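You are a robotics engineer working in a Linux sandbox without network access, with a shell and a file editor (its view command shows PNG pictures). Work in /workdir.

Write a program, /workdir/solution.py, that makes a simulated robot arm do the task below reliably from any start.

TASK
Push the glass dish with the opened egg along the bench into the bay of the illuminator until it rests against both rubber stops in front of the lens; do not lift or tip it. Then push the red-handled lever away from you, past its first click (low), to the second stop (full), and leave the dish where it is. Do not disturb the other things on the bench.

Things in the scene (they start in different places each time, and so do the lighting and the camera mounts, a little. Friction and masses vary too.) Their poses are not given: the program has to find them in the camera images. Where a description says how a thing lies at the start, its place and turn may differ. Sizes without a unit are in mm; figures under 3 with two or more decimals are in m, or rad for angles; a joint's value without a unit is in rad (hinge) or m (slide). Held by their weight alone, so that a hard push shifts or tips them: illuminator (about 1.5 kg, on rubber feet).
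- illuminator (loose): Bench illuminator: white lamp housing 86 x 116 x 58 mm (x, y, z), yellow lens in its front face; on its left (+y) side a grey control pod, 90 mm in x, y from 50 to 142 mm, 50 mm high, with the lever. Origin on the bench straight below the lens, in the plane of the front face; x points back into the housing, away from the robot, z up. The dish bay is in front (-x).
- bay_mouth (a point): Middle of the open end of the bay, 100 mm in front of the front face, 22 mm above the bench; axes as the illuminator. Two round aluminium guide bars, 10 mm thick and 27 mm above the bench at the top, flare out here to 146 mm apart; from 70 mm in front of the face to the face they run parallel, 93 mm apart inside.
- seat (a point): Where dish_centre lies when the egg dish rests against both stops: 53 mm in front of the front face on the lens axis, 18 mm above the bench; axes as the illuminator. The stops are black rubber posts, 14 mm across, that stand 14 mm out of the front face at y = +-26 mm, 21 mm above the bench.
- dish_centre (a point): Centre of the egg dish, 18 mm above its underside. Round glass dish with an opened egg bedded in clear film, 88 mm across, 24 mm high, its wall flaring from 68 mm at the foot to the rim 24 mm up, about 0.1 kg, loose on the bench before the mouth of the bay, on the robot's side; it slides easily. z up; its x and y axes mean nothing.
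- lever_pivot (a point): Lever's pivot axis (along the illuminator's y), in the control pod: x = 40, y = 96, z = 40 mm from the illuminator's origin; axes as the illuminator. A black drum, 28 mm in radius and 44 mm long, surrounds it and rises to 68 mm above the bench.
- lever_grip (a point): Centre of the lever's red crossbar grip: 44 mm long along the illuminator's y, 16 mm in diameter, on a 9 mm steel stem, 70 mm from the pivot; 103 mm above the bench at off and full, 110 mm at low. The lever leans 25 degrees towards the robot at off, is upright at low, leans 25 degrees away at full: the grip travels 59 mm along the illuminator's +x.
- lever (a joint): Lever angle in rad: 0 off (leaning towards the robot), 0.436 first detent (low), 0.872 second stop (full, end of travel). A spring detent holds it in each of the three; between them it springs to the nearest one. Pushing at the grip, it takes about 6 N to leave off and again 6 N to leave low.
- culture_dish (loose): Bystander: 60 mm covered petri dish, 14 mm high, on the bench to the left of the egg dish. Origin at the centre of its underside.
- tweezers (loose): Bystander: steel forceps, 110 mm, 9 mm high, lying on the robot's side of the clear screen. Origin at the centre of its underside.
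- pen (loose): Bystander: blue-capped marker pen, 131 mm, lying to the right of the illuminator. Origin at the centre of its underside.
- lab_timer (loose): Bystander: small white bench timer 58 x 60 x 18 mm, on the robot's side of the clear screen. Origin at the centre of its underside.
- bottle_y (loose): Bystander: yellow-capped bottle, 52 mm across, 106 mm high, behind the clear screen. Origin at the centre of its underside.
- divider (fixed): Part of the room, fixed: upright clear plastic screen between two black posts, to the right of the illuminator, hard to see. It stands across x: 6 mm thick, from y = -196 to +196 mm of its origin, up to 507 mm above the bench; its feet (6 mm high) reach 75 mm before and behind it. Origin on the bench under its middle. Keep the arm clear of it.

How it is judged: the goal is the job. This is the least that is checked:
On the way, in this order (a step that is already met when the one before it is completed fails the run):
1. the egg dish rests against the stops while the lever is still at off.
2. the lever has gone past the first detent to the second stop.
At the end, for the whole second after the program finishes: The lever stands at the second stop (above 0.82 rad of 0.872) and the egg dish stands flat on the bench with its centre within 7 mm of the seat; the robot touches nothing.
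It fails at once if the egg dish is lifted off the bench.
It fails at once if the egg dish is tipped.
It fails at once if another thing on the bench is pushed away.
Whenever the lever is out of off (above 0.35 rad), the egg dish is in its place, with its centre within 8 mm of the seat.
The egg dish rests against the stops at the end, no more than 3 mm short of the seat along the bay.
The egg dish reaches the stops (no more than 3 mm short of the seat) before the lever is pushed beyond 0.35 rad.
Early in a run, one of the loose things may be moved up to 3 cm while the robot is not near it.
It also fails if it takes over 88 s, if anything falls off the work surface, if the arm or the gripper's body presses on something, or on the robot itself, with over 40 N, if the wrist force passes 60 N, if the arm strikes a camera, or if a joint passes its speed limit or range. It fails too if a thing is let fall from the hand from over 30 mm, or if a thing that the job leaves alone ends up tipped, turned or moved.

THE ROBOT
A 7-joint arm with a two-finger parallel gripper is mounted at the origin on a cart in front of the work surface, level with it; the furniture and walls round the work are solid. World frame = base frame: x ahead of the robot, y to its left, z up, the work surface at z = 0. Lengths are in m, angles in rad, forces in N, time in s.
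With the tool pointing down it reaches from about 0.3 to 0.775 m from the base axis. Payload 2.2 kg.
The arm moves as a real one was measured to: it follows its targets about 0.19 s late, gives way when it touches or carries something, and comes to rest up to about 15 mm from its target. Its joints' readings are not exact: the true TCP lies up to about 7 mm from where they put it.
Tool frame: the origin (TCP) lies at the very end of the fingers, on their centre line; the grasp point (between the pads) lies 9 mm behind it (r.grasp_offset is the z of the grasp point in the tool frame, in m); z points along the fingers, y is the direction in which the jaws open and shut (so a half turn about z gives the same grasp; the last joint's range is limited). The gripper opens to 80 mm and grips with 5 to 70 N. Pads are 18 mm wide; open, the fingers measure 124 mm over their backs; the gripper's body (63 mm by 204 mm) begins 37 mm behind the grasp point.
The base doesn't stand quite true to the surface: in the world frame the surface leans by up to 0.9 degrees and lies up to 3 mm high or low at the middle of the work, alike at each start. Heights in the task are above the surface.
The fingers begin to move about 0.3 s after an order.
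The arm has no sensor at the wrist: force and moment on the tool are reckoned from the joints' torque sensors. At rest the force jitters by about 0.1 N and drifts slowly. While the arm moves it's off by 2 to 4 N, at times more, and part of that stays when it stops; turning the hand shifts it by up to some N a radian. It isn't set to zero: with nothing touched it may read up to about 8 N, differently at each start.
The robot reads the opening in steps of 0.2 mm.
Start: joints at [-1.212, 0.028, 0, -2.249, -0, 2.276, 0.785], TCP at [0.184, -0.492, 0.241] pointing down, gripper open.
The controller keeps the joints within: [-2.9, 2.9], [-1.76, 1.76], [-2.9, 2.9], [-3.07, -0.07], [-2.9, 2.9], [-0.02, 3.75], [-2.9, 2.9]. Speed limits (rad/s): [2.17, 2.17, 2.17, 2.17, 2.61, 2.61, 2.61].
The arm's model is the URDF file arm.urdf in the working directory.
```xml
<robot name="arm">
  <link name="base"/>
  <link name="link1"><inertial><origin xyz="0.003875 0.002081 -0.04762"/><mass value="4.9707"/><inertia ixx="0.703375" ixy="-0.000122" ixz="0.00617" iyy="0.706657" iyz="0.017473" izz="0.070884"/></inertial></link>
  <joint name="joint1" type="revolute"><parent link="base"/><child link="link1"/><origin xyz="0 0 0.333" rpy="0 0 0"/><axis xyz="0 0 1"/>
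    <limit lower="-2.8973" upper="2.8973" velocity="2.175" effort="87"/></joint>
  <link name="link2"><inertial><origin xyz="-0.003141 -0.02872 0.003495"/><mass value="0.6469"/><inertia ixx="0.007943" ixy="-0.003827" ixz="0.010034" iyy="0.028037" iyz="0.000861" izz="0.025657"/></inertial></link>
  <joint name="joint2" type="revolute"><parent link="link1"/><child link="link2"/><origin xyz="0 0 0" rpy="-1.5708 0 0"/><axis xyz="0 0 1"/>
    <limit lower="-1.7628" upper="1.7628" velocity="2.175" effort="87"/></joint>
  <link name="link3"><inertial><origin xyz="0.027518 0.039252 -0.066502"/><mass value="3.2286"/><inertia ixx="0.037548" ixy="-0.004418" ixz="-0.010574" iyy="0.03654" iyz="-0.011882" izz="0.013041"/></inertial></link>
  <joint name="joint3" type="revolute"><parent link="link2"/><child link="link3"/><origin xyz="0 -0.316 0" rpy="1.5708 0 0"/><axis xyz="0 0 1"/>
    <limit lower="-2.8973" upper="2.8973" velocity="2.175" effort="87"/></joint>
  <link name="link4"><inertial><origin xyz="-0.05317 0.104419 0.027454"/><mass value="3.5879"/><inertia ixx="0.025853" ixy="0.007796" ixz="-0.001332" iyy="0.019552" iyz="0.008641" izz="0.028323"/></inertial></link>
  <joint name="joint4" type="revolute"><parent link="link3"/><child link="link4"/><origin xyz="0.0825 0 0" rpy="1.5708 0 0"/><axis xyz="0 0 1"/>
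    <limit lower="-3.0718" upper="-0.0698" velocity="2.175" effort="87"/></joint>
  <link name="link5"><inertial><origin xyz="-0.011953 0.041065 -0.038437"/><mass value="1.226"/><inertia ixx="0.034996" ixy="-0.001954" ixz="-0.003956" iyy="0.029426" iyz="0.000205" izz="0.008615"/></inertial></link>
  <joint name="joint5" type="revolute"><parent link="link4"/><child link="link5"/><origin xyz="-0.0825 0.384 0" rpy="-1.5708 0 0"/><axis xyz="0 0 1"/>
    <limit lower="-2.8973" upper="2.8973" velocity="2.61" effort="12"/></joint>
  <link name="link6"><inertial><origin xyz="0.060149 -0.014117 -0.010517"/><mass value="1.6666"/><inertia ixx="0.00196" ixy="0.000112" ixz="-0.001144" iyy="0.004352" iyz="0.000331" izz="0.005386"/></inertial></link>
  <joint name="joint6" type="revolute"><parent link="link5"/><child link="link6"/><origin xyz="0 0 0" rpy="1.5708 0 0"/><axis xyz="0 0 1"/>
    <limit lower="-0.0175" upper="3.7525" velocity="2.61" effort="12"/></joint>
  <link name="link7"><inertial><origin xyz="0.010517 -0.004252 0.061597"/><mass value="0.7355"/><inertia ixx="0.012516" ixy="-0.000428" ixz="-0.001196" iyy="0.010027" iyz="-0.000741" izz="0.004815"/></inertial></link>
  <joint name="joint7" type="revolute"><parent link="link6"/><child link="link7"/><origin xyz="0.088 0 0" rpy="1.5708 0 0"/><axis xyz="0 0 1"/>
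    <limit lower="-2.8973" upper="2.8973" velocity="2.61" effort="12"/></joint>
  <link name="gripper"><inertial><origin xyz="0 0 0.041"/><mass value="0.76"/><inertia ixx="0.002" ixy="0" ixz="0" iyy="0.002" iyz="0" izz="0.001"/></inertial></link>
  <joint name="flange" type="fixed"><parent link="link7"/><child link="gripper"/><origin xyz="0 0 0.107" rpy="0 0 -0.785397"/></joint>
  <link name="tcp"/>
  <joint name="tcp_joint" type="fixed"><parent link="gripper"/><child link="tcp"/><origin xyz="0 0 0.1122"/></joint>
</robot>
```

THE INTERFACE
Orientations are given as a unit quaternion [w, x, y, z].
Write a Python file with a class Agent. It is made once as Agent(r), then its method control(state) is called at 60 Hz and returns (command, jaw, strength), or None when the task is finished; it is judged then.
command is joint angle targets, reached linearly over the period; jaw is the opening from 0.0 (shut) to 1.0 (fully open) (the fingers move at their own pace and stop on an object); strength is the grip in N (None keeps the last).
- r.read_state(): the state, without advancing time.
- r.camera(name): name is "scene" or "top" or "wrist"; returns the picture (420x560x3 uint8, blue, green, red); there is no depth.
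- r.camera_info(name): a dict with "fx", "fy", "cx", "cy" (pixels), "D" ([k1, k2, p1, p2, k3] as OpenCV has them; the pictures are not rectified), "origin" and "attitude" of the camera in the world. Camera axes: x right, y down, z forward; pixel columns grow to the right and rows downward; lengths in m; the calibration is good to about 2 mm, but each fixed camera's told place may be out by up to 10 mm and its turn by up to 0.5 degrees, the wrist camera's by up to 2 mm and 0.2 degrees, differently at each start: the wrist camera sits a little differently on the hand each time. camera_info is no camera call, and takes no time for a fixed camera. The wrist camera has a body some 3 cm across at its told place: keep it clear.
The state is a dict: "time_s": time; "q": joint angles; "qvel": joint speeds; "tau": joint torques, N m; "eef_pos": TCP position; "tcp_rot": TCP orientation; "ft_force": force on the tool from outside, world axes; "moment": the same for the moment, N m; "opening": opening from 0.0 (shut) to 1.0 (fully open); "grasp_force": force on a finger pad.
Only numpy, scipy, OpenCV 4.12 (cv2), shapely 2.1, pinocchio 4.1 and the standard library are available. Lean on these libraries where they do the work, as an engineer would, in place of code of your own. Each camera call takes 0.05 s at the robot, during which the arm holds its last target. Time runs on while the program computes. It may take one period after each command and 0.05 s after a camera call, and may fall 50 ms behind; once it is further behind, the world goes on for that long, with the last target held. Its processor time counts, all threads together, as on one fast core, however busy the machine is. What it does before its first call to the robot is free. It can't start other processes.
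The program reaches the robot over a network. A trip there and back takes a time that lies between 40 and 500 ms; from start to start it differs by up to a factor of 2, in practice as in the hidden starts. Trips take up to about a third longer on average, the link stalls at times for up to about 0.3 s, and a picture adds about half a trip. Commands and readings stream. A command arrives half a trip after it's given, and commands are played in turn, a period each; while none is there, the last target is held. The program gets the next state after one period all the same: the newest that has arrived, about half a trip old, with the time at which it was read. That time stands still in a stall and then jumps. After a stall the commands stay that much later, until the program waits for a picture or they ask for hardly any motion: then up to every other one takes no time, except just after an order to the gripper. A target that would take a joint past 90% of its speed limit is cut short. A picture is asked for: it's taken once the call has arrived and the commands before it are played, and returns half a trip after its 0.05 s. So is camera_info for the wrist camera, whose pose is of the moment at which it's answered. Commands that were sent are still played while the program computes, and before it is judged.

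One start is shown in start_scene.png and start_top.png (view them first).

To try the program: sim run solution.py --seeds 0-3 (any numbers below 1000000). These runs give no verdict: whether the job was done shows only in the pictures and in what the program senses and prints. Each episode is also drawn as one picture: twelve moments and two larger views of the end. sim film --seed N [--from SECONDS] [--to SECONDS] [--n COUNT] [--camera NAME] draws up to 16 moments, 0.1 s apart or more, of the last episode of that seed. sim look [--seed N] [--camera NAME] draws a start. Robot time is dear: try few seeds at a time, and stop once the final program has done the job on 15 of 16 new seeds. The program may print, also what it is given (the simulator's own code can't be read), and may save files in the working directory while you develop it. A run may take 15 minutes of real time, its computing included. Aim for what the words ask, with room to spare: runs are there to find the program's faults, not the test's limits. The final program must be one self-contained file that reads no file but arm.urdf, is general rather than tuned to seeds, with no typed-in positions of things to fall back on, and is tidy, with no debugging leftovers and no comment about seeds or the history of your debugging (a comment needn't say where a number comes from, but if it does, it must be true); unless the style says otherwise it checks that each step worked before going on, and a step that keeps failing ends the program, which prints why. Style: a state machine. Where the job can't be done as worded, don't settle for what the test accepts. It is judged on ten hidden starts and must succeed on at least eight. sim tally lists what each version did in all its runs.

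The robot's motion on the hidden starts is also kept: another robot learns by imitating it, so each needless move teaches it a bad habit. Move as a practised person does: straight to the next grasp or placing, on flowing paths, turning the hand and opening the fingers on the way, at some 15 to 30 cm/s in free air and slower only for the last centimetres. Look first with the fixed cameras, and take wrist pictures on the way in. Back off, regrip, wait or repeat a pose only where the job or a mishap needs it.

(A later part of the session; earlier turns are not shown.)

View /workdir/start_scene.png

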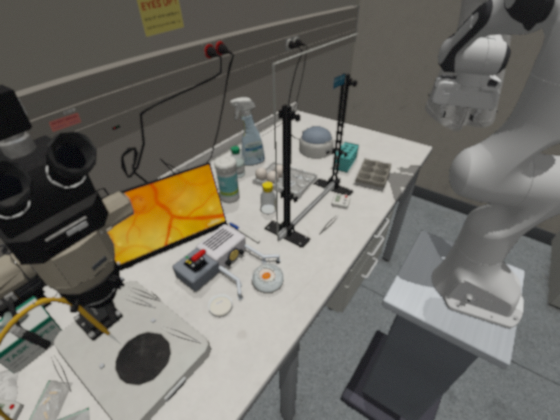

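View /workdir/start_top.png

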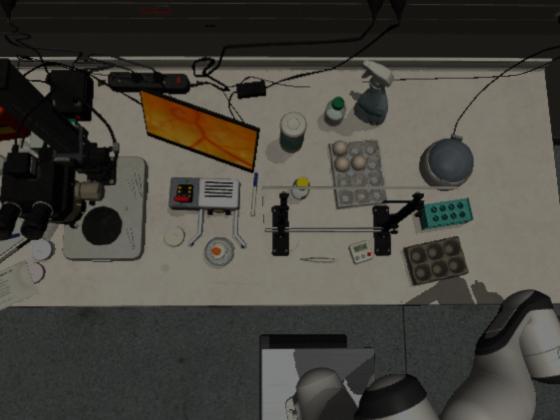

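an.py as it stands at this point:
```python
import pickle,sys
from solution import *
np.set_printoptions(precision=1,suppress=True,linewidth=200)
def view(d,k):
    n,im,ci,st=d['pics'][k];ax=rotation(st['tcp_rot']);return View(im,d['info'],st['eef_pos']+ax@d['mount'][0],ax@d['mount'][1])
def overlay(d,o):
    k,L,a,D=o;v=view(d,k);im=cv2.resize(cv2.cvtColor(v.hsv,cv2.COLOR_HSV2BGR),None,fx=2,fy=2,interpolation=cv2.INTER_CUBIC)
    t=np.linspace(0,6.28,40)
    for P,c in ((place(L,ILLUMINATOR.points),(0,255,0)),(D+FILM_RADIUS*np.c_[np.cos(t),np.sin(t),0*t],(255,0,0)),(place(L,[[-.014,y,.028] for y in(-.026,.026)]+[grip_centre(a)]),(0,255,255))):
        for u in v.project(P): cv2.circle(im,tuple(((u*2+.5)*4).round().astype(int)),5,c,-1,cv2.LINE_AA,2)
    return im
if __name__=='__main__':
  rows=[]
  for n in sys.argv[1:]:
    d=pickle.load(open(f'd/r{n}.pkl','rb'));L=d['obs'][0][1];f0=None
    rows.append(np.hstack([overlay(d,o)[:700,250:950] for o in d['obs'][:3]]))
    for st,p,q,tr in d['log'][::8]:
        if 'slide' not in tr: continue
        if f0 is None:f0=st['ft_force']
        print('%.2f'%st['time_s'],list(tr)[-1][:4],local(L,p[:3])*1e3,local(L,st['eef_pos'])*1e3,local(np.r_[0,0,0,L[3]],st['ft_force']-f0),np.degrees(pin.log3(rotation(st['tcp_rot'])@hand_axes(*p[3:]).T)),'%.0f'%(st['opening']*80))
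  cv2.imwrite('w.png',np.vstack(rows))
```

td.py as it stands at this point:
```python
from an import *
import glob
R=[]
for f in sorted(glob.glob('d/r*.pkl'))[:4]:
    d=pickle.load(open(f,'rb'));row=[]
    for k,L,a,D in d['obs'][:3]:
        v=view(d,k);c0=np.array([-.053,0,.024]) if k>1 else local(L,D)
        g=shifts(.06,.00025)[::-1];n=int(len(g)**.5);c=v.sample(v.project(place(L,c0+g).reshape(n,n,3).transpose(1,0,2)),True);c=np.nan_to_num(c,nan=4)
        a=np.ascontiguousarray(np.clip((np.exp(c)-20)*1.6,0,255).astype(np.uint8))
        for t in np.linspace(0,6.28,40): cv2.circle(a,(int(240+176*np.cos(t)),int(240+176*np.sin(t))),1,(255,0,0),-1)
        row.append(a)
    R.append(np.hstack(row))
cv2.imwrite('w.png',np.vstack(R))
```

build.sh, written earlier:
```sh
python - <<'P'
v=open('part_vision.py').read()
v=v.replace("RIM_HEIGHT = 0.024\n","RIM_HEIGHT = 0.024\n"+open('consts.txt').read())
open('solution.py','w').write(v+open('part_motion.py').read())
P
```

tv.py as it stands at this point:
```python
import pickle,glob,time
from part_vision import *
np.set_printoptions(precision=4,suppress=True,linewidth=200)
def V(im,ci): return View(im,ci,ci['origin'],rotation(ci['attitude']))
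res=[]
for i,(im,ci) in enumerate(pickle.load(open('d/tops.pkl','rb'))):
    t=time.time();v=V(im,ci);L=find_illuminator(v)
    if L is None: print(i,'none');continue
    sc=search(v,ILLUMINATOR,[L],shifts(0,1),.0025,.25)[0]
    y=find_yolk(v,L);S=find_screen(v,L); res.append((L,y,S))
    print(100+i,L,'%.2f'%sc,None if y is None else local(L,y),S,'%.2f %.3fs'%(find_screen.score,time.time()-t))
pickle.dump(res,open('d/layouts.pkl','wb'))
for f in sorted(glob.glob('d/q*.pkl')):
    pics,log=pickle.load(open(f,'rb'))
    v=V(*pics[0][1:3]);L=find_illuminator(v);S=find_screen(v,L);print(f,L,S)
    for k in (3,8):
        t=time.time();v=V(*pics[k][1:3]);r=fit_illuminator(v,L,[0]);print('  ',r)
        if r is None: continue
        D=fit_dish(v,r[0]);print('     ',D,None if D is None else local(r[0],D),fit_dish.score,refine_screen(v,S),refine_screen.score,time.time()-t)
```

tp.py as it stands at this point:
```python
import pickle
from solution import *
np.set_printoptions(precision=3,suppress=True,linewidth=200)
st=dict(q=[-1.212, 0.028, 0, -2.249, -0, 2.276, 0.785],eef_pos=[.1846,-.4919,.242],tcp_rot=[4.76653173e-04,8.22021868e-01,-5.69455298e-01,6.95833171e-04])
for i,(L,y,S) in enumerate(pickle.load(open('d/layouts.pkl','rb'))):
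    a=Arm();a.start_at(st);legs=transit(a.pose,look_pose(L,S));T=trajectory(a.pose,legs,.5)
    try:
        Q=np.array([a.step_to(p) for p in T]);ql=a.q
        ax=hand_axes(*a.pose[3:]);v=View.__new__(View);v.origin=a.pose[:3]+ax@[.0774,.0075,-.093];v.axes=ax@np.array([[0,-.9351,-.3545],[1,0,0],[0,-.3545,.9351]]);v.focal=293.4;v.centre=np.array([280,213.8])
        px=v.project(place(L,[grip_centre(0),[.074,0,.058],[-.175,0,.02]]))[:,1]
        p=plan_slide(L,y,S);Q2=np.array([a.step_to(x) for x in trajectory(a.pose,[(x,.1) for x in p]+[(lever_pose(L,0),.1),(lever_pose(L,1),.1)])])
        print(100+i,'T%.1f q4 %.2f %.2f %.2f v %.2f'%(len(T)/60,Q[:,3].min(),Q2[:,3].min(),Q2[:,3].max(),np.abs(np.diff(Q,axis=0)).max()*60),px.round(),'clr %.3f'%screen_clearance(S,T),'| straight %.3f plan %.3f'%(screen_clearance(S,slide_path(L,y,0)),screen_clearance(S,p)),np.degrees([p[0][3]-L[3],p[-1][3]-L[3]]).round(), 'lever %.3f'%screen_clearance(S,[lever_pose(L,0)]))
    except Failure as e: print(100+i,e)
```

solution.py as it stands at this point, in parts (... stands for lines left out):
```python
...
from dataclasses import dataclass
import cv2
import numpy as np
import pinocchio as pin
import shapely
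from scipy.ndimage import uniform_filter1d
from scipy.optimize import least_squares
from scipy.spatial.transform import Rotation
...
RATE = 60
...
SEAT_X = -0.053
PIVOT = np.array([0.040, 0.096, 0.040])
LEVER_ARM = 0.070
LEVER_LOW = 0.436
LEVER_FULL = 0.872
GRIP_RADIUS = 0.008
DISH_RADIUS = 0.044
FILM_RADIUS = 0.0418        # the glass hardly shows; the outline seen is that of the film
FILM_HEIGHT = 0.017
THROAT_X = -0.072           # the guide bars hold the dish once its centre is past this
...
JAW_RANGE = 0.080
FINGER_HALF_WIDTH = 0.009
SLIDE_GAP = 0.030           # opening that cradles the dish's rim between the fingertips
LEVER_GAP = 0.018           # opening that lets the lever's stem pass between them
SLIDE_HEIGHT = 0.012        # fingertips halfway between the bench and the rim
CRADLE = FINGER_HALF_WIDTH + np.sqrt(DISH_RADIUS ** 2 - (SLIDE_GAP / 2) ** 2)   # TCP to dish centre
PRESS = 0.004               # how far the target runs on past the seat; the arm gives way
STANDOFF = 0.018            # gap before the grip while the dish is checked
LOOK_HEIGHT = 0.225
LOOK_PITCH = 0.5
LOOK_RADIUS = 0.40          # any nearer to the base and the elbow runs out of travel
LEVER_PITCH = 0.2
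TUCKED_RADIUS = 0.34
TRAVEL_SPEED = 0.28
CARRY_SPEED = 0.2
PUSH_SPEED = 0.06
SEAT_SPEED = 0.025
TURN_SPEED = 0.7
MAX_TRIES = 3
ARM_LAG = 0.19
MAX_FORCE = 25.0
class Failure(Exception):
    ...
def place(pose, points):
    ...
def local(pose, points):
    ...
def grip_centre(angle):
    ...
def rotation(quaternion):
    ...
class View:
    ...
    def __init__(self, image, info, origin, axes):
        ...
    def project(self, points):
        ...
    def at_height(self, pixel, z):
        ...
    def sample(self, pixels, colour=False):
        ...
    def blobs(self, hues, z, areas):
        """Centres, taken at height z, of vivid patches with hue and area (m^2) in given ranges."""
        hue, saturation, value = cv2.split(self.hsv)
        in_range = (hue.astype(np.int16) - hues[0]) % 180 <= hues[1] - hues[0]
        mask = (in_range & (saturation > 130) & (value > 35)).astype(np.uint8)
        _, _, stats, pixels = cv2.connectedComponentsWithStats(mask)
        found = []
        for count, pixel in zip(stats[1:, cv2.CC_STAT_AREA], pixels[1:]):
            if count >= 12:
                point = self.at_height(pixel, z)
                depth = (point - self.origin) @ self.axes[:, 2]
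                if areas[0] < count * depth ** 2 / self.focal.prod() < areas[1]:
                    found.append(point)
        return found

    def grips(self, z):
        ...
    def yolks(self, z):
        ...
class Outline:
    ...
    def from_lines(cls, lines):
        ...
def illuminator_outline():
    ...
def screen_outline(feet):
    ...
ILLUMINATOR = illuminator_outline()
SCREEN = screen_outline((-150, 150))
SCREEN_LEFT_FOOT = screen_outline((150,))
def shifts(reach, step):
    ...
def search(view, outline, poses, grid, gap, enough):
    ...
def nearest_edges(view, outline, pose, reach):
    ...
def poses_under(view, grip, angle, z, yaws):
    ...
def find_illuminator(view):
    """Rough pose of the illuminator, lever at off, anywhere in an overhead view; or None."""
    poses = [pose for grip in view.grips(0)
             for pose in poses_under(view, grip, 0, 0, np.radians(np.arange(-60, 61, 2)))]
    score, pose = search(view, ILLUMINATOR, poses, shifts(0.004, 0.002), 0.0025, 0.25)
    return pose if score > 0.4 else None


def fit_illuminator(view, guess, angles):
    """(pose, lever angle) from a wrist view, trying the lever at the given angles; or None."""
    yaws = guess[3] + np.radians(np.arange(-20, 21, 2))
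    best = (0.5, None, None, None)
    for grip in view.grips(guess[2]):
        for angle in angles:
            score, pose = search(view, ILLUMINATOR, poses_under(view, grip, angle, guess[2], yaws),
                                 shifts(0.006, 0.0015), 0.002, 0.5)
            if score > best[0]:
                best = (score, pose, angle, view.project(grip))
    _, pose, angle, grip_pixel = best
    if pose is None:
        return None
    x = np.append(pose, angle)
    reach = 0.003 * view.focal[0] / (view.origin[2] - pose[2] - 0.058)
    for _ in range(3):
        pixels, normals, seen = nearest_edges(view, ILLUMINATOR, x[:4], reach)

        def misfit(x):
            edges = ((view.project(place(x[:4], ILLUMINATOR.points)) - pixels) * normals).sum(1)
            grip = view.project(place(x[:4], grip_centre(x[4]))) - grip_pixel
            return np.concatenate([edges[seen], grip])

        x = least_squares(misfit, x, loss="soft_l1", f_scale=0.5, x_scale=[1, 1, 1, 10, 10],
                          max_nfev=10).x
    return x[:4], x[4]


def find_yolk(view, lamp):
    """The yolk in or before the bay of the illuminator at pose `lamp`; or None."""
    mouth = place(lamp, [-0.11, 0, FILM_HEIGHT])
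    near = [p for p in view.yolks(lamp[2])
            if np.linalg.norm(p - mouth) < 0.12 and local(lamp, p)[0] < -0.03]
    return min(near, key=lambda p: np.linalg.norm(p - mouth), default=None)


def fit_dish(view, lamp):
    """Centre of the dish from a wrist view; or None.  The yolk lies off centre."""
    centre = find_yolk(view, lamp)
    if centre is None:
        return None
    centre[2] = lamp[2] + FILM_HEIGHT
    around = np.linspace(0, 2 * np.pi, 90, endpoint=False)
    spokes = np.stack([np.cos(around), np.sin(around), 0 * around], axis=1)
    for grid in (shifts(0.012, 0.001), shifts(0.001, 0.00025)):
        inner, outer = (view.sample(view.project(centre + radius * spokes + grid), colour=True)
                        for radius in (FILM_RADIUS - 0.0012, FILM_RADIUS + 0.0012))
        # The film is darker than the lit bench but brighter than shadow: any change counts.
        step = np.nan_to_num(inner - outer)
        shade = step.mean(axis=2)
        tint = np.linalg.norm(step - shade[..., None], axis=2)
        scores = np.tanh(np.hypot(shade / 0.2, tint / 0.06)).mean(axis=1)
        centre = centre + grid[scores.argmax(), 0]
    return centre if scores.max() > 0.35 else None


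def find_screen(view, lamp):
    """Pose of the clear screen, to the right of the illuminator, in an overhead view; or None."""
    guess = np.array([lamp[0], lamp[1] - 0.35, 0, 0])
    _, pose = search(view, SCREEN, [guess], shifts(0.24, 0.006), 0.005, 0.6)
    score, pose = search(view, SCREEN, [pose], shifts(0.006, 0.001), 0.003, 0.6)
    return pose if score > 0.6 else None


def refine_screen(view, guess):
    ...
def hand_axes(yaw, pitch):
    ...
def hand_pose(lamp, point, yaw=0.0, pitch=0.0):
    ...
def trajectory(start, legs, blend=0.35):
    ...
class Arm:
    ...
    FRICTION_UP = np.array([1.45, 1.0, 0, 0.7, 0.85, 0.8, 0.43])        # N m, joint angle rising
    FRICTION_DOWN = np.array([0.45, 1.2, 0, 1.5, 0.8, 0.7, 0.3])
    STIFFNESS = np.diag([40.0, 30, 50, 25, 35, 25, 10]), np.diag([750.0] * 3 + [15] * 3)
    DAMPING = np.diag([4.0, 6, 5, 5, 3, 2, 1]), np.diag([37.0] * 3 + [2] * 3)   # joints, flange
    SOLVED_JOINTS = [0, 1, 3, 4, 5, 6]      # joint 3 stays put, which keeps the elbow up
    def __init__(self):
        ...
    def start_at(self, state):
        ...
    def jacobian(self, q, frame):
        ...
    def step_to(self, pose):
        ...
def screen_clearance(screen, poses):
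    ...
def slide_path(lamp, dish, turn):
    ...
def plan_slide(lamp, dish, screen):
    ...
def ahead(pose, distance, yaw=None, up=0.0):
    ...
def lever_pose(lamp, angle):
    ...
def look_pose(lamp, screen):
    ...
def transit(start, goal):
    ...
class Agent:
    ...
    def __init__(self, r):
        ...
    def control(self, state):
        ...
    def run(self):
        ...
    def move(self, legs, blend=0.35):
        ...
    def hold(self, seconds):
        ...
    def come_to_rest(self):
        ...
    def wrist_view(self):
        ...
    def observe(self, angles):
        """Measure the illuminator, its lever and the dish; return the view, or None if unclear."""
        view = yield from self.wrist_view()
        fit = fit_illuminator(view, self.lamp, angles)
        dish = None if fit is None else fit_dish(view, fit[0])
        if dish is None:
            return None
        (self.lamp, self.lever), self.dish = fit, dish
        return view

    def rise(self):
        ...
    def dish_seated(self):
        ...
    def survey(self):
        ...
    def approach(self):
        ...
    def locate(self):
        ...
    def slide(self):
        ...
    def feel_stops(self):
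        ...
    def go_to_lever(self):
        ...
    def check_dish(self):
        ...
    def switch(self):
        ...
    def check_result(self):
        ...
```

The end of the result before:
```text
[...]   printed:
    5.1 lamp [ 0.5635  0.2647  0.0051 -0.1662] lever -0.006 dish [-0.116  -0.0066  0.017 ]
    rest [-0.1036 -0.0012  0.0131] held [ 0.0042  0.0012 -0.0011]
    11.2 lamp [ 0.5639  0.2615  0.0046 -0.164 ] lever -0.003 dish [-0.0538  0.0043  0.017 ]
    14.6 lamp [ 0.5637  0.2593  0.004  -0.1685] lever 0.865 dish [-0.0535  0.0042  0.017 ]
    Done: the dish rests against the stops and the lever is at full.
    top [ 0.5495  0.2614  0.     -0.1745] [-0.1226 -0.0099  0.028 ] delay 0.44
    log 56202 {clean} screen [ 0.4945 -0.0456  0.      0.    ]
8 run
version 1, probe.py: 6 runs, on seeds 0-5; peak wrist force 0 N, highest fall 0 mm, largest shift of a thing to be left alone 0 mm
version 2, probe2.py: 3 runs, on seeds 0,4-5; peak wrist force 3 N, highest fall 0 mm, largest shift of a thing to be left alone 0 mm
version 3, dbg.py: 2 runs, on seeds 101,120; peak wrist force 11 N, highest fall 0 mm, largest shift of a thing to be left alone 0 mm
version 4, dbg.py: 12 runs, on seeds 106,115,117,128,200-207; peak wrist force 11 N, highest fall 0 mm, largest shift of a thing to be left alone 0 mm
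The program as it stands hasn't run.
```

```bash
cd /workdir; cat > td.py <<'E'
from an import *
import glob,os
R=[];T=[]
for f in sorted(glob.glob('d/r*.pkl'),key=os.path.getmtime)[-int(sys.argv[1]):]:
    d=pickle.load(open(f,'rb'));row=[];out=[]
    for k,L,a,D in d['obs'][:3]:
        v=view(d,k);D=fit_dish(v,L);c0=local(L,D);out.append(c0[:2]*1e3)
        g=shifts(.055,.0005)[::-1];n=int(len(g)**.5);c=v.sample(v.project(place(L,c0+g).reshape(n,n,3).transpose(1,0,2)),True);c=np.nan_to_num(c,nan=4)
        c=np.exp(c)-20;a=np.ascontiguousarray(np.clip(c*220/np.percentile(c,95),0,255).astype(np.uint8))
        for t in np.linspace(0,6.28,40): a[int(110.5+83.6*np.cos(t)),int(110.5+83.6*np.sin(t))]=(255,0,0)
        row.append(a)
    R.append(np.hstack(row))
    n,im,ci,_=d['pics'][0];v=View(im,ci,ci['origin'],rotation(ci['attitude']));Lt=find_illuminator(v)
    print(f,*out,'lamp shift',((d['obs'][0][1]-Lt)-(d['screen']-find_screen(v,Lt)))[:2]*1e3)
    b=d['pics'][-1][1];T.append(np.clip(128+2*(b.astype(int)-im),0,255).astype(np.uint8)[130:300,120:420])
cv2.imwrite('w.png',np.vstack([np.hstack(R[i:i+3]) for i in range(0,len(R)//3*3,3)]))
cv2.imwrite('t.png',cv2.resize(np.vstack([np.hstack(T[i:i+3]) for i in range(0,len(R)//3*3,3)]),None,fx=2,fy=2))
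E
python td.py 12
```

View /workdir/w.png

View /workdir/t.png

```text
d/r47874.pkl [-129.2   13.4] [-54.4  -2.2] [-53.8  -1.5] lamp shift [-3.2 -0.4]
d/r62325.pkl [-124.9  -13.9] [-52.7   3.4] [-51.5   1. ] lamp shift [-1.9  0.9]
d/r87133.pkl [-122.9   10.4] [-52.8   1.6] [-52.5   1.8] lamp shift [-1.4  0.1]
d/r03688.pkl [-113.9  -11. ] [-53.2   3.1] [-51.5   1.8] lamp shift [-3.8  2.4]
d/r21677.pkl [-122.4   -4.4] [-53.6  -2.6] [-53.1  -1.4] lamp shift [-1.2  0.1]
d/r14735.pkl [-130.1    9.9] [-52.    1.9] [-51.4   4.5] lamp shift [-3.7 -1.1]
d/r41381.pkl [-114.1  -13.4] [-53.    4.4] [-51.9   3.1] lamp shift [-2.1  0.2]
d/r68196.pkl [-123.2  -15. ] [-52.8   1.8] [-52.6   1.9] lamp shift [0.4 0.1]
d/r18635.pkl [-132.8   -9.2] [-52.    1.9] [-55.6   3.6] lamp shift [-1.8  0.3]
d/r85512.pkl [-117.2    1.1] [-53.1   1.6] [-53.    3.4] lamp shift [-4.3 -1.4]
d/r56202.pkl [-116.    -6.6] [-53.8   4.3] [-53.5   4.2] lamp shift [-1.1  0.3]
d/r41051.pkl [-130.2   14.4] [-52.8   3.8] [-52.    3.6] lamp shift [-1.8  0.9]
```

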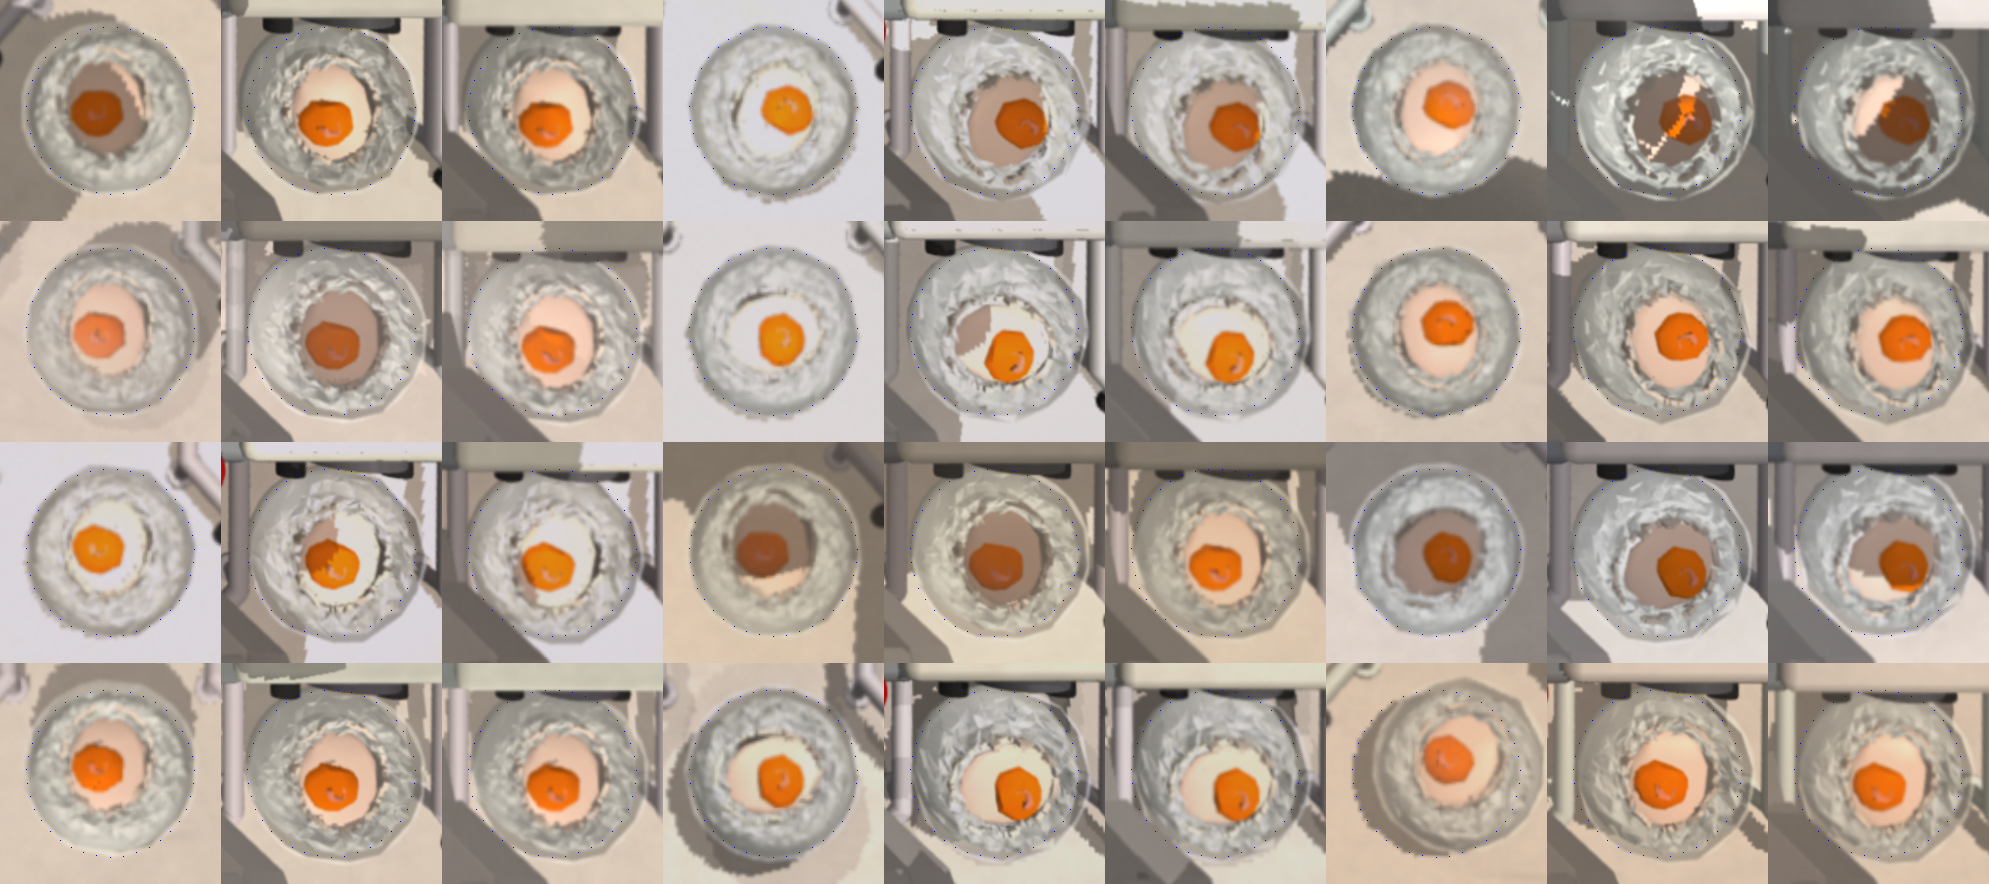

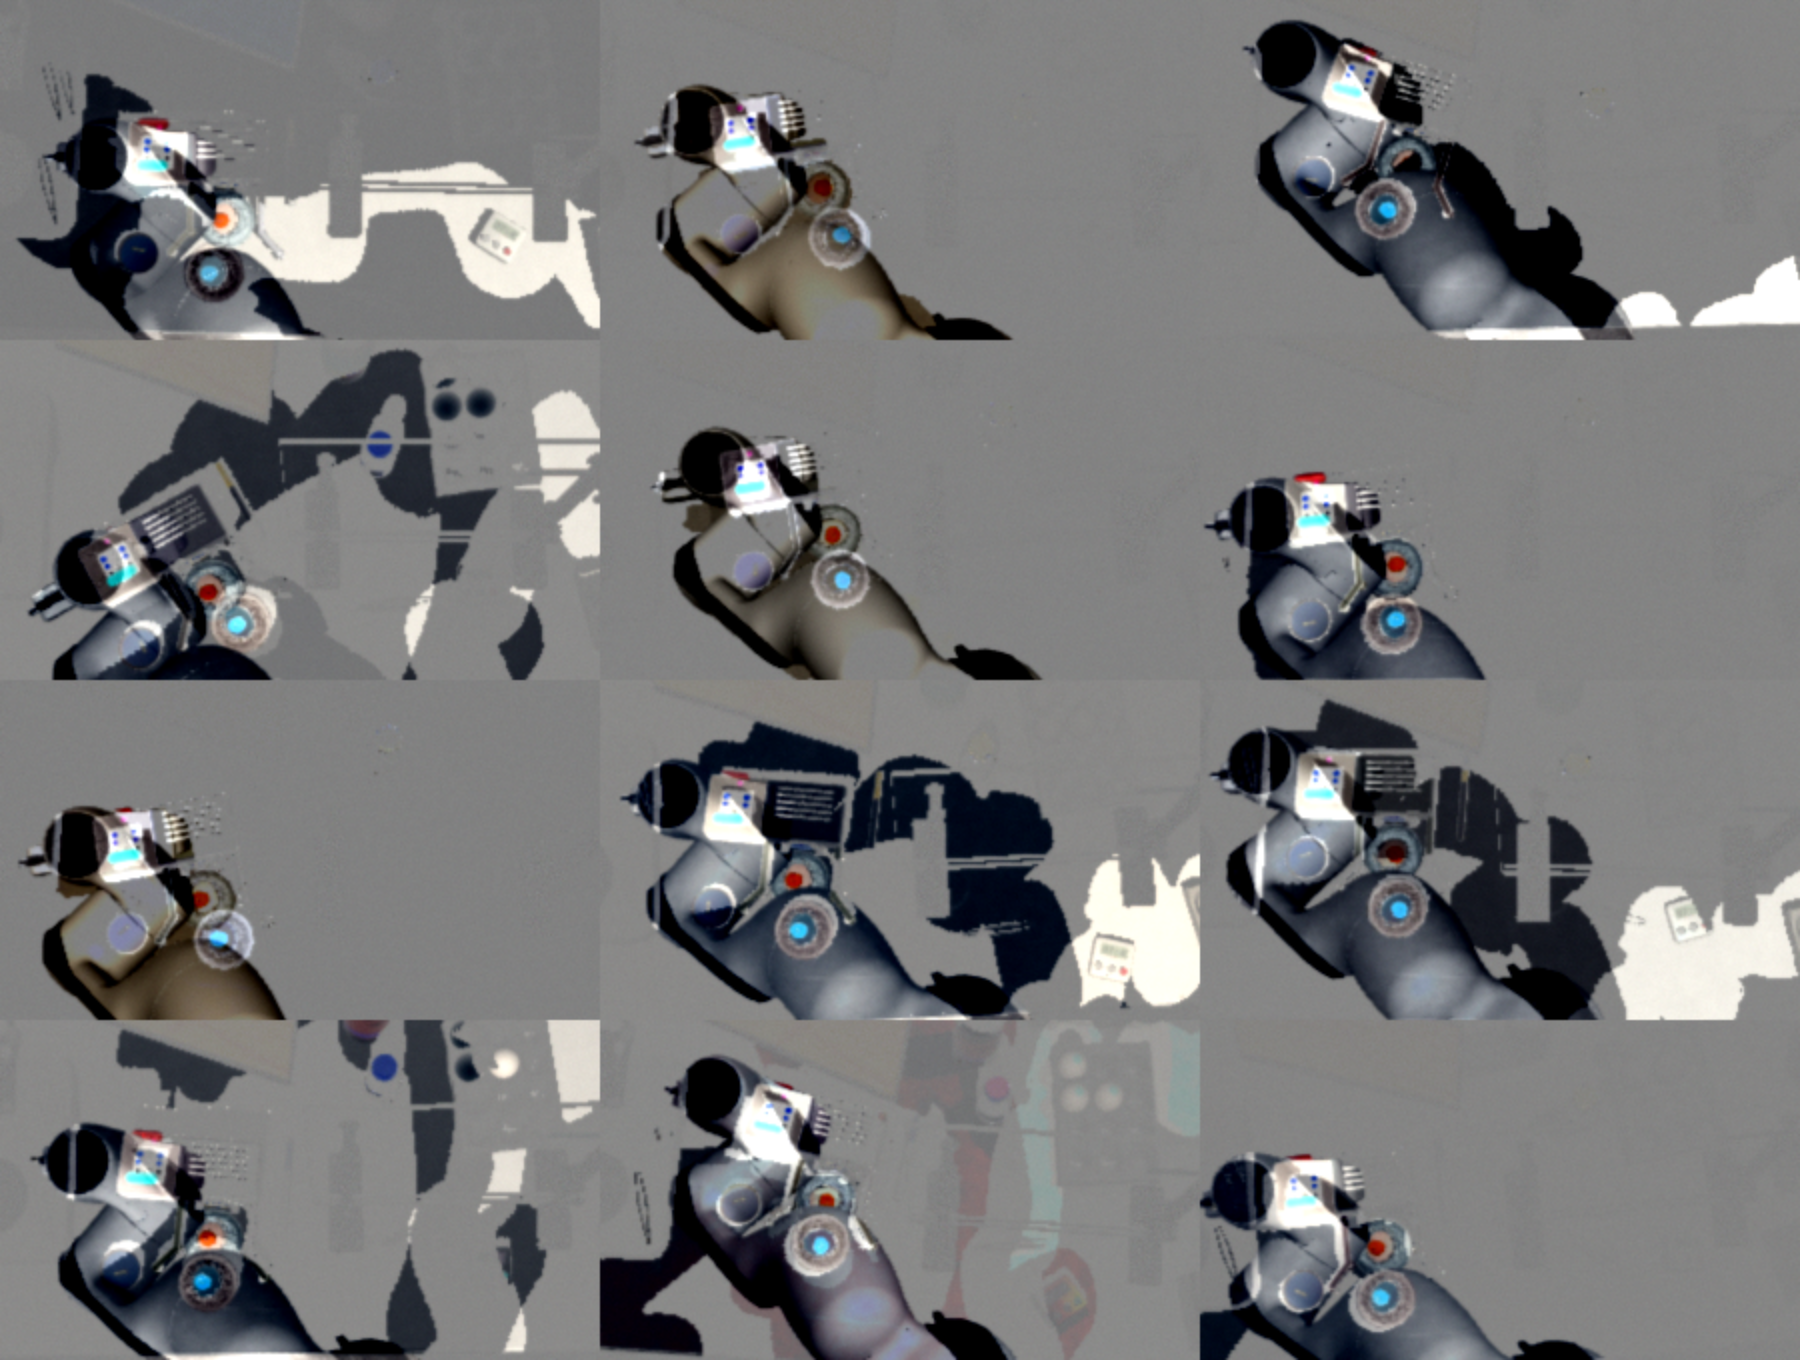

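```bash
cd /workdir; cat > ex.py <<'E'
from an import *
import glob,os,time
data=[]
for f in sorted(glob.glob('d/r*.pkl'),key=os.path.getmtime):
    d=pickle.load(open(f,'rb'))
    for j,(k,L,a,D) in enumerate(d['obs'][:3]): data.append((f[3:8],j,view(d,k),L))
def fit(view,lamp,we,wl,wo):
    centre=find_yolk(view,lamp);y0=centre.copy();centre[2]=lamp[2]+FILM_HEIGHT
    around = np.linspace(0, 2 * np.pi, 90, endpoint=False)
    spokes = np.stack([np.cos(around), np.sin(around), 0 * around], axis=1)
    ring=lambda r,g:view.sample(view.project(centre+r*spokes+g),colour=True)
    film=np.nanmedian(ring(.031,shifts(.001,.001)),axis=(0,1))
    def con(s,a,b):
        s=np.nan_to_num(s);sh=s.mean(2);return np.tanh(np.hypot(sh/a,np.linalg.norm(s-sh[...,None],axis=2)/b))
    m=None
    for grid in (shifts(0.012, 0.001), shifts(0.001, 0.00025)):
        i,o,o2,o3=(ring(FILM_RADIUS+x,grid) for x in(-.0012,.0012,.003,.0054))
        sc=(we*con(i-o,.15,.05)+wl*(con(o-film,.6,.06)-con(i-film,.6,.06))-wo*con(o2-o3,.15,.05)).mean(1)
        if m is None:
            far=np.linalg.norm(grid[:,0]-grid[sc.argmax(),0],axis=1)>.004;m=(sc.max(),1-sc[far].max()/sc.max())
        centre=centre+grid[sc.argmax(),0]
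    return local(lamp,centre)[:2]*1e3,m,np.linalg.norm((centre-y0)[:2])*1e3
for w in [(1,0,0),(1,1,0),(1,0,.5),(1,1,.5),(1,2,.5),(0,1,0)]:
    r=[fit(v,L,*w) for n,j,v,L in data];P=np.array([x[0] for x in r]).reshape(-1,3,2);M=np.array([x[1] for x in r]).reshape(-1,3,2);Y=np.array([x[2] for x in r]).reshape(-1,3)
    print(w,'x2',P[:,1,0].min().round(1),P[:,1,0].max().round(1),'x3',P[:,2,0].min().round(1),P[:,2,0].max().round(1),'y',P[:,1:,1].min().round(1),P[:,1:,1].max().round(1),'minscore',M[...,0].min(0)*100,'margin',M[...,1].min(0)*100,'yolk',Y[:,0],P[-1,0])
for n,j,v,L in data:
    y=find_yolk(v,L);u=v.project(y).astype(int);g=v.project(v.grips(L[2])[0]).astype(int)
    print(n,j,np.median(v.hsv[u[1]-4:u[1]+5,u[0]-4:u[0]+5],axis=(0,1)),np.median(v.hsv[g[1]-4:g[1]+5,g[0]-4:g[0]+5],axis=(0,1)),len(v.grips(L[2])),'%.2f'%search(v,ILLUMINATOR,[L],shifts(0,1),.002,.5)[0],end=' | ' if j<2 else '\n')
E
python ex.py
```

```text
(1, 0, 0) x2 -54.4 -51.8 x3 -55.6 -51.1 y -2.6 4.5 minscore [65.8 69.5 66.9] margin [1.4 1.  2.1] yolk [5.6 6.5 7.3 6.5 6.4 5.8 7.1 6.2 6.4 6.7 6.4 6.4 7.3 6.5] [-126.1    2. ]
(1, 1, 0) x2 -54.1 -50.8 x3 -56.2 -50.8 y -2.9 5.1 minscore [75.4 85.7 73.9] margin [1.6 0.1 0.2] yolk [6.9 6.4 7.1 6.  6.7 8.3 7.3 8.4 5.9 6.4 8.5 6.5 7.2 5.3] [-128.3    4.1]
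(1, 0, 0.5) x2 -55.5 -44.4 x3 -55.6 -48.5 y -14.3 15.3 minscore [49.5 41.6 41.3] margin [0.4 0.2 1.2] yolk [5.5 6.5 6.9 6.3 6.4 6.  6.9 6.2 6.1 6.8 6.6 6.7 7.3 6.3] [-126.1    2.3]
(1, 1, 0.5) x2 -55.5 -52.6 x3 -56.2 -50.0 y -3.1 4.3 minscore [61.8 56.2 50.6] margin [1.3 1.2 1.5] yolk [5.2 6.4 6.8 6.  6.7 8.3 7.  8.4 5.5 6.6 9.1 6.5 5.2 6.5] [-126.1    2. ]
(1, 2, 0.5) x2 -55.5 -52.6 x3 -56.2 -50.3 y -4.9 4.3 minscore [60.  71.3 60.4] margin [9.2 2.8 0.7] yolk [7.2 6.4 4.5 5.8 7.1 8.2 6.  8.4 5.1 3.8 9.1 6.3 5.2 5.5] [-128.3    3.9]
(0, 1, 0) x2 -55.5 -51.2 x3 -56.6 -49.5 y -4.7 5.3 minscore [ 7.  17.3 12.9] margin [5.6 3.4 0.7] yolk [ 9.8  6.3  4.5  5.5  8.3  8.2 11.5  8.8  4.8  4.6  8.7  4.6  6.7  5.6] [-128.6    3.9]
74289 0 [ 15. 240. 166.] [  0. 236. 137.] 1 1.00 | 74289 1 [ 13. 208. 191.] [  2. 236. 184.] 1 0.75 | 74289 2 [ 13. 234. 166.] [  2. 236. 163.] 1 0.87
08573 0 [ 17. 237. 138.] [  0. 233. 124.] 1 1.00 | 08573 1 [ 16. 239. 162.] [  2. 213. 165.] 1 0.77 | 08573 2 [ 16. 239. 156.] [  2. 219. 158.] 1 0.86
47874 0 [ 13. 234. 125.] [  0. 238. 154.] 1 1.00 | 47874 1 [ 13. 244. 226.] [  1. 226. 124.] 1 0.77 | 47874 2 [ 13. 242. 195.] [  1. 225. 104.] 1 0.88
62325 0 [ 17. 236. 137.] [  1. 230. 127.] 1 1.00 | 62325 1 [ 12. 236. 136.] [  2. 222. 170.] 1 0.79 | 62325 2 [ 12. 234. 123.] [  2. 227. 155.] 1 0.89
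87133 0 [ 12. 211. 174.] [  2. 215. 143.] 1 0.91 | 87133 1 [ 12. 198. 168.] [  1. 197.  89.] 1 0.76 | 87133 2 [ 12. 190.  96.] [  2. 160.  88.] 1 0.81
03688 0 [ 10. 165. 177.] [  1. 236. 150.] 1 1.00 | 03688 1 [ 11. 196. 149.] [  2. 150. 124.] 1 0.76 | 03688 2 [ 12. 217. 174.] [  2. 177. 106.] 1 0.87
21677 0 [ 17. 238. 149.] [  1. 151. 144.] 1 1.00 | 21677 1 [ 16. 241. 178.] [  2. 205. 180.] 1 0.75 | 21677 2 [ 16. 240. 167.] [  2. 211. 169.] 1 0.89
14735 0 [ 13. 240. 171.] [  1. 235. 127.] 1 1.00 | 14735 1 [ 13. 243. 204.] [  2. 228. 185.] 1 0.75 | 14735 2 [ 13. 241. 176.] [  2. 233. 157.] 1 0.89
41381 0 [ 16. 239. 159.] [  0. 239. 158.] 1 1.00 | 41381 1 [ 15. 239. 176.] [  2. 235. 190.] 1 0.76 | 41381 2 [ 17. 240. 170.] [  2. 234. 172.] 1 0.88
68196 0 [ 11. 180. 115.] [  2. 201. 154.] 1 1.00 | 68196 1 [ 12. 209. 161.] [  2. 194. 138.] 1 0.77 | 68196 2 [ 14. 243. 221.] [  2. 197. 113.] 1 0.89
18635 0 [ 12. 232. 113.] [  1. 234. 150.] 1 1.00 | 18635 1 [ 13. 240. 168.] [  1. 226. 153.] 1 0.75 | 18635 2 [ 13. 237. 142.] [  1. 225. 128.] 1 0.88
85512 0 [ 13. 240. 168.] [  1. 237. 148.] 1 1.00 | 85512 1 [ 13. 243. 211.] [  2. 226. 127.] 1 0.77 | 85512 2 [ 13. 241. 177.] [  1. 226. 106.] 1 0.88
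56202 0 [ 13. 239. 159.] [  1. 228. 103.] 1 1.00 | 56202 1 [ 14. 242. 198.] [  1. 241. 182.] 1 0.78 | 56202 2 [ 14. 241. 176.] [  1. 239. 158.] 1 0.89
41051 0 [ 11. 190. 161.] [  2. 212. 114.] 1 0.96 | 41051 1 [ 13. 243. 208.] [  2. 225. 177.] 1 0.79 | 41051 2 [ 13. 241. 175.] [  2. 207. 148.] 1 0.88
```

```bash
cd /workdir; python - <<'E'
s=open('part_vision.py').read()
a=s.index('def fit_dish');b=s.index('def find_screen')
s=s[:a]+'''def contrast(step, shade, tint):
    """How plainly (0 to 1) two log colours differ, given scales for brightness and for tint."""
    step = np.nan_to_num(step)
    mean = step.mean(axis=-1, keepdims=True)
    return np.tanh(np.hypot(mean[..., 0] / shade, np.linalg.norm(step - mean, axis=-1) / tint))


def fit_dish(view, lamp):
    """Centre of the dish from a wrist view; or None.  The yolk lies off centre."""
    centre = find_yolk(view, lamp)
    if centre is None:
        return None
    centre[2] = lamp[2] + FILM_HEIGHT
    around = np.linspace(0, 2 * np.pi, 90, endpoint=False)
    spokes = np.stack([np.cos(around), np.sin(around), 0 * around], axis=1)

    def rings(radius, shift):
        return view.sample(view.project(centre + radius * spokes + shift), colour=True)

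    # The outline has the film's tint inside only; that tells it from the dish's shadow.
    film = np.nanmedian(rings(0.031, shifts(0.001, 0.001)), axis=(0, 1))
    grid = shifts(0.012, 0.0015)
    inner, outer = rings(FILM_RADIUS - 0.002, grid), rings(FILM_RADIUS + 0.002, grid)
    scores = (contrast(inner - outer, 0.15, 0.05) / 2 + contrast(outer - film, 0.6, 0.06)
              - contrast(inner - film, 0.6, 0.06)).mean(axis=1)
    fit_dish.m=(scores.max(),1-scores[np.linalg.norm(grid[:,0]-grid[scores.argmax(),0],axis=1)>.005].max()/scores.max())
    if scores.max() < 0.2:
        return None
    centre = centre + grid[scores.argmax(), 0]

    # The outline is not quite round, so average over the edge found on each spoke.
    offsets = np.arange(-0.004, 0.0041, 0.0005)
    for _ in range(2):
        profile = rings(FILM_RADIUS + offsets[:, None, None], 0)
        edges = contrast(profile[2:] - profile[:-2], 0.1, 0.03) ** 3 + 1e-9
        found = offsets[1:-1] @ edges / edges.sum(axis=0)
        shift = least_squares(lambda d: spokes[:, :2] @ d - found, np.zeros(2),
                              loss="soft_l1", f_scale=0.001).x
        centre = centre + np.append(shift, 0)
    return centre


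'''+s[b:]
s=s.replace("saturation > 130","saturation > 105").replace("value > 35","value > 30")
open('part_vision.py','w').write(s)
E
sh build.sh; sed -i 's/out.append(c0\[:2\]\*1e3)/out.append(np.r_[c0[:2]*1e3,np.array(fit_dish.m)*100])/' td.py; python td.py 14
cat > tt.py <<'E'
import pickle,sys
src=open('solution.py').read()
for th in (70,85,105,130,150):
    g={};exec(src.replace('saturation > 105',f'saturation > {th}'),g)
    bad=0
    for (im,ci),(L0,y0,S0) in zip(pickle.load(open('d/tops.pkl','rb')),pickle.load(open('d/layouts.pkl','rb'))):
        v=g['View'](im,ci,ci['origin'],g['rotation'](ci['attitude']));L=g['find_illuminator'](v)
        bad+= L is None or abs(L-L0)[:2].max()>.005 or g['find_yolk'](v,L) is None
    import glob;bw=0
    for f in glob.glob('d/r*.pkl'):
        d=pickle.load(open(f,'rb'))
        for k,L,a,D in d['obs']:
            n,im,ci,st=d['pics'][k];ax=g['rotation'](st['tcp_rot']);v=g['View'](im,d['info'],st['eef_pos']+ax@d['mount'][0],ax@d['mount'][1])
            r=g['fit_illuminator'](v,L,[0,.436,.872]); bw+= r is None or abs(r[1]-a)>.04 or abs(r[0]-L).max()>.002 or g['fit_dish'](v,r[0]) is None
    print(th,bad,bw)
E
python tt.py
```

View /workdir/w.png

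```text
d/r74289.pkl [-115.8   10.    48.     3.4] [-53.3   1.1  71.7  16.8] [-54.1   1.9  70.   21.9] lamp shift [-3.3  1.8]
d/r08573.pkl [-121.4    2.    60.1   25. ] [-52.2  -0.1  74.8  21.6] [-53.4  -0.7  70.2  17.5] lamp shift [0.  1.2]
d/r47874.pkl [-129.4   14.3   62.5   20. ] [-52.1   0.8  62.9   9.2] [-51.5   0.2  62.    7.9] lamp shift [-3.2 -0.4]
d/r62325.pkl [-126.2  -14.3   61.3   15.4] [-52.4   3.5  69.4   9. ] [-51.1   1.4  71.8  18.7] lamp shift [-1.9  1.9]
d/r87133.pkl [-123.7   10.5   67.8   24. ] [-51.8   1.1  80.4  15.6] [-50.4   0.2  66.2   5. ] lamp shift [-1.4  0.1]
d/r03688.pkl [-112.9  -11.5   58.4   20.7] [-52.7   3.8  65.5  12.6] [-54.7  -1.7  55.2   5.7] lamp shift [-3.8  1.4]
d/r21677.pkl [-122.1   -4.7   42.6   14.6] [-53.8  -2.2  63.9   3.5] [-55.   -2.3  66.3  14.4] lamp shift [-0.2  0.1]
d/r14735.pkl [-130.8   10.7   67.3   10.7] [-52.5   2.4  74.   14.9] [-54.1   3.6  68.1  10.5] lamp shift [-2.7 -1.1]
d/r41381.pkl [-114.1  -12.9   58.5   18.2] [-53.3   4.1  73.7  20.4] [-54.4   3.1  67.2  15.3] lamp shift [-2.1 -1.8]
d/r68196.pkl [-121.9  -14.6   64.8    9.7] [-52.3   1.1  69.5  19.6] [-54.4  -3.1  56.    2.6] lamp shift [0.4 0.1]
d/r18635.pkl [-131.6   -8.7   66.7    6.2] [-53.1   2.7  71.6   8. ] [-54.8   2.8  69.9  11.6] lamp shift [-1.8  0.3]
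d/r85512.pkl [-115.2    1.2   62.9   27.2] [-52.8   1.   67.8  17.2] [-54.5   1.6  55.5  13.9] lamp shift [-2.3 -1.4]
d/r56202.pkl [-117.6   -5.9   71.1   14.9] [-52.3   3.7  75.1  18.3] [-53.9   3.6  66.7   0.2] lamp shift [-1.1  0.3]
d/r41051.pkl [-126.6    3.2   60.4   12.8] [-52.2   2.9  59.9   5.7] [-54.8  -2.   53.2   8.7] lamp shift [-0.8  0.9]
70 2 0
85 0 0
105 0 0
130 0 0
150 1 3
```

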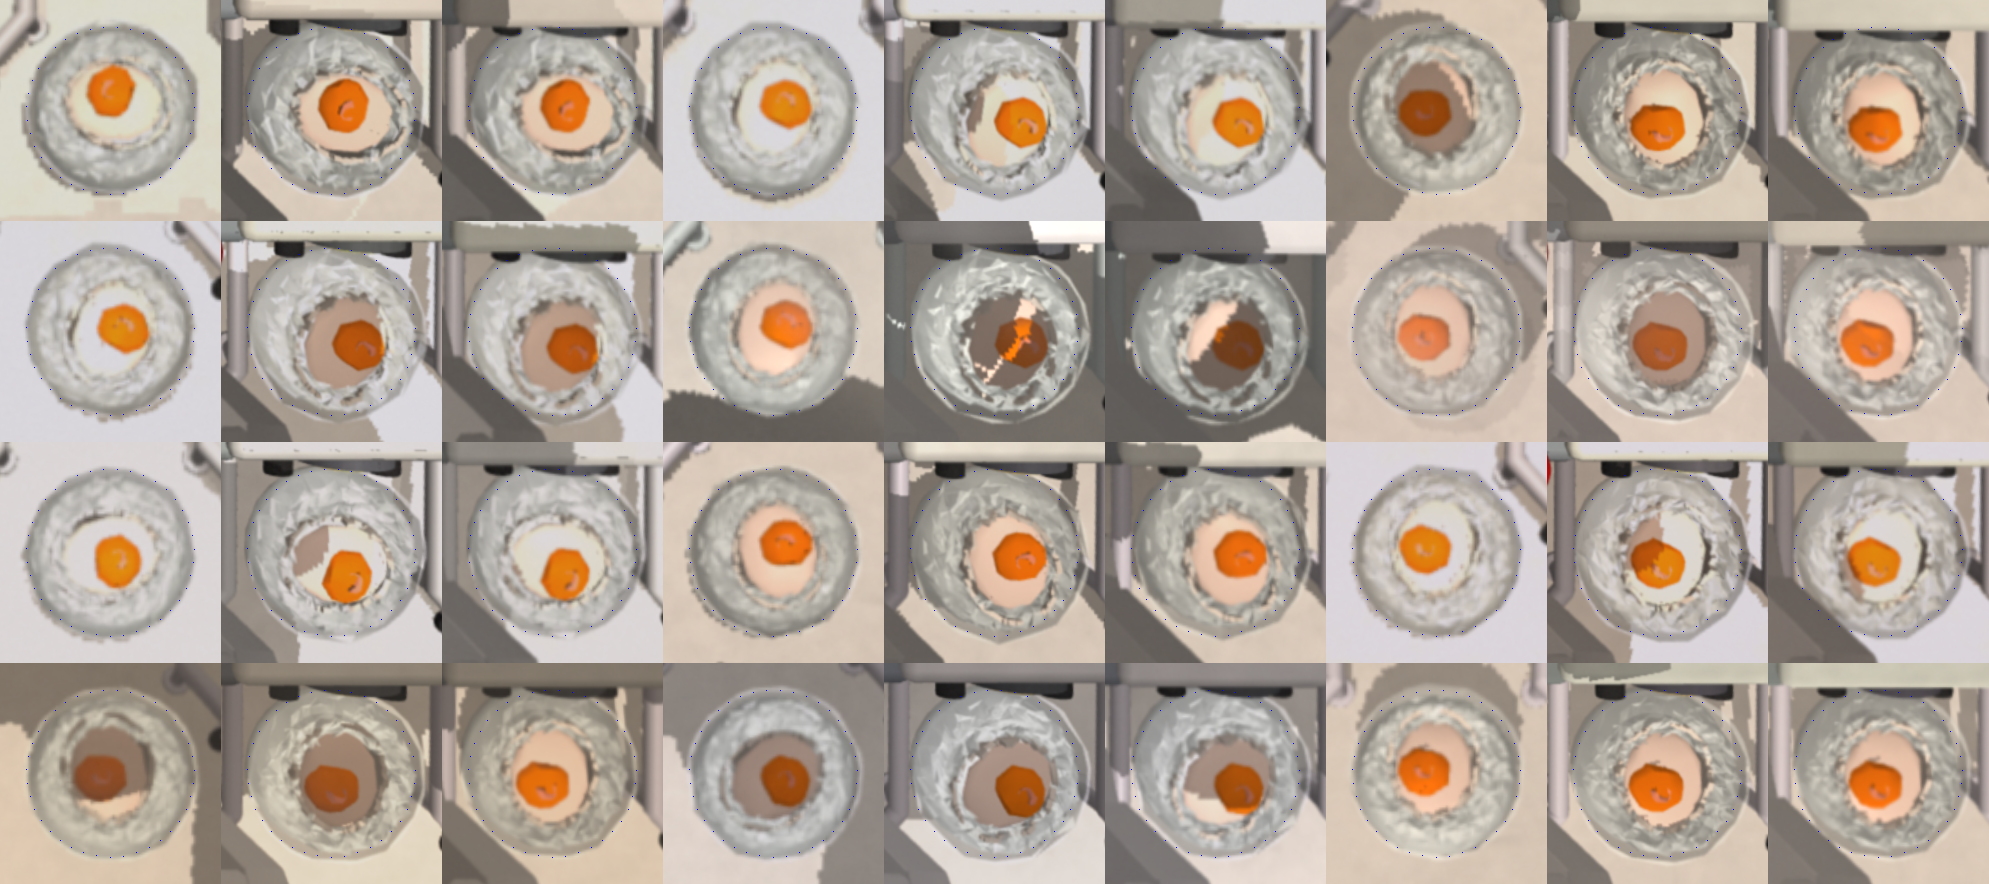

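```bash
cd /workdir; sed -i '/fit_dish.m=/d' part_vision.py; sh build.sh; cat > tp2.py <<'E'
import pickle
from solution import *
from shapely import affinity
np.set_printoptions(precision=3,suppress=True,linewidth=200)
rng=np.random.default_rng(0)
st=dict(q=[-1.212, 0.028, 0, -2.249, -0, 2.276, 0.785],eef_pos=[.1846,-.4919,.242],tcp_rot=[4.76653173e-04,8.22021868e-01,-5.69455298e-01,6.95833171e-04])
bars=shapely.MultiLineString([[(0,s*.0515),(-.07,s*.0515),(-.1,s*.078)] for s in(1,-1)]).buffer(.005)
fing=shapely.box(-.01,.015,.01,.031)|shapely.box(-.01,-.031,.01,-.015)
for mode in ('none','dish','lamp'):
  n=0;fails={};C=[];B=[]
  for i,(L0,y0,S) in enumerate(pickle.load(open('d/layouts.pkl','rb'))):
    for rep in range(1 if mode=='none' else 5):
        L0=L0.copy();t=rng.uniform(0,6.28);dv=np.r_[np.cos(t),np.sin(t),0]*rng.uniform(.015,.03)
        L=L0+np.r_[dv,0]*(mode=='lamp');y=y0+dv*(mode=='dish')
        if mode!='none' and bars.distance(shapely.Point(local(L,y)[:2]))<.044: continue
        n+=1
        try:
            a=Arm();a.start_at(st)
            for p in trajectory(a.pose,transit(a.pose,look_pose(L0,S)),.5): a.step_to(p)
            path=plan_slide(L,y,S)
            legs=[(ahead(path[0],-.022,up=.04),.28),(ahead(path[0],-.016),.12)]+[(p,.06) for p in path]
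            T=trajectory(a.pose,legs)
            for p in T:a.step_to(p)
            C.append(screen_clearance(S,T))
            B.append(min(bars.distance(affinity.translate(affinity.rotate(fing,p[3]-L[3],(0,0),True),*local(L,p[:3])[:2])) for p in path))
            for p in trajectory(a.pose,[(lever_pose(L,0),.2),(lever_pose(L,.9),.06)]):a.step_to(p)
        except Failure as e: fails.setdefault(str(e)[:20],[]).append((100+i,(local(L,y)[:2]*1e3).round()))
  print(mode,n,fails,'screen',np.sort(C)[:8],'bars',np.sort(B)[:8])
E
python tp2.py
```

```text
none 40 {} screen [0.014 0.023 0.026 0.026 0.026 0.026 0.026 0.026] bars [0.003 0.01  0.01  0.012 0.013 0.017 0.017 0.019]
dish 158 {'the hand cannot reac': [(102, array([-134.,  -40.]))]} screen [0.008 0.014 0.014 0.014 0.016 0.018 0.023 0.024] bars [0.003 0.003 0.003 0.01  0.01  0.01  0.01  0.01 ]
lamp 162 {'there is no room for': [(120, array([-115.,  -25.])), (120, array([-133.,  -19.])), (120, array([-116.,   20.])), (120, array([-137.,    9.]))]} screen [0.007 0.015 0.021 0.022 0.022 0.023 0.024 0.025] bars [0.003 0.003 0.003 0.003 0.003 0.003 0.003 0.003]
```

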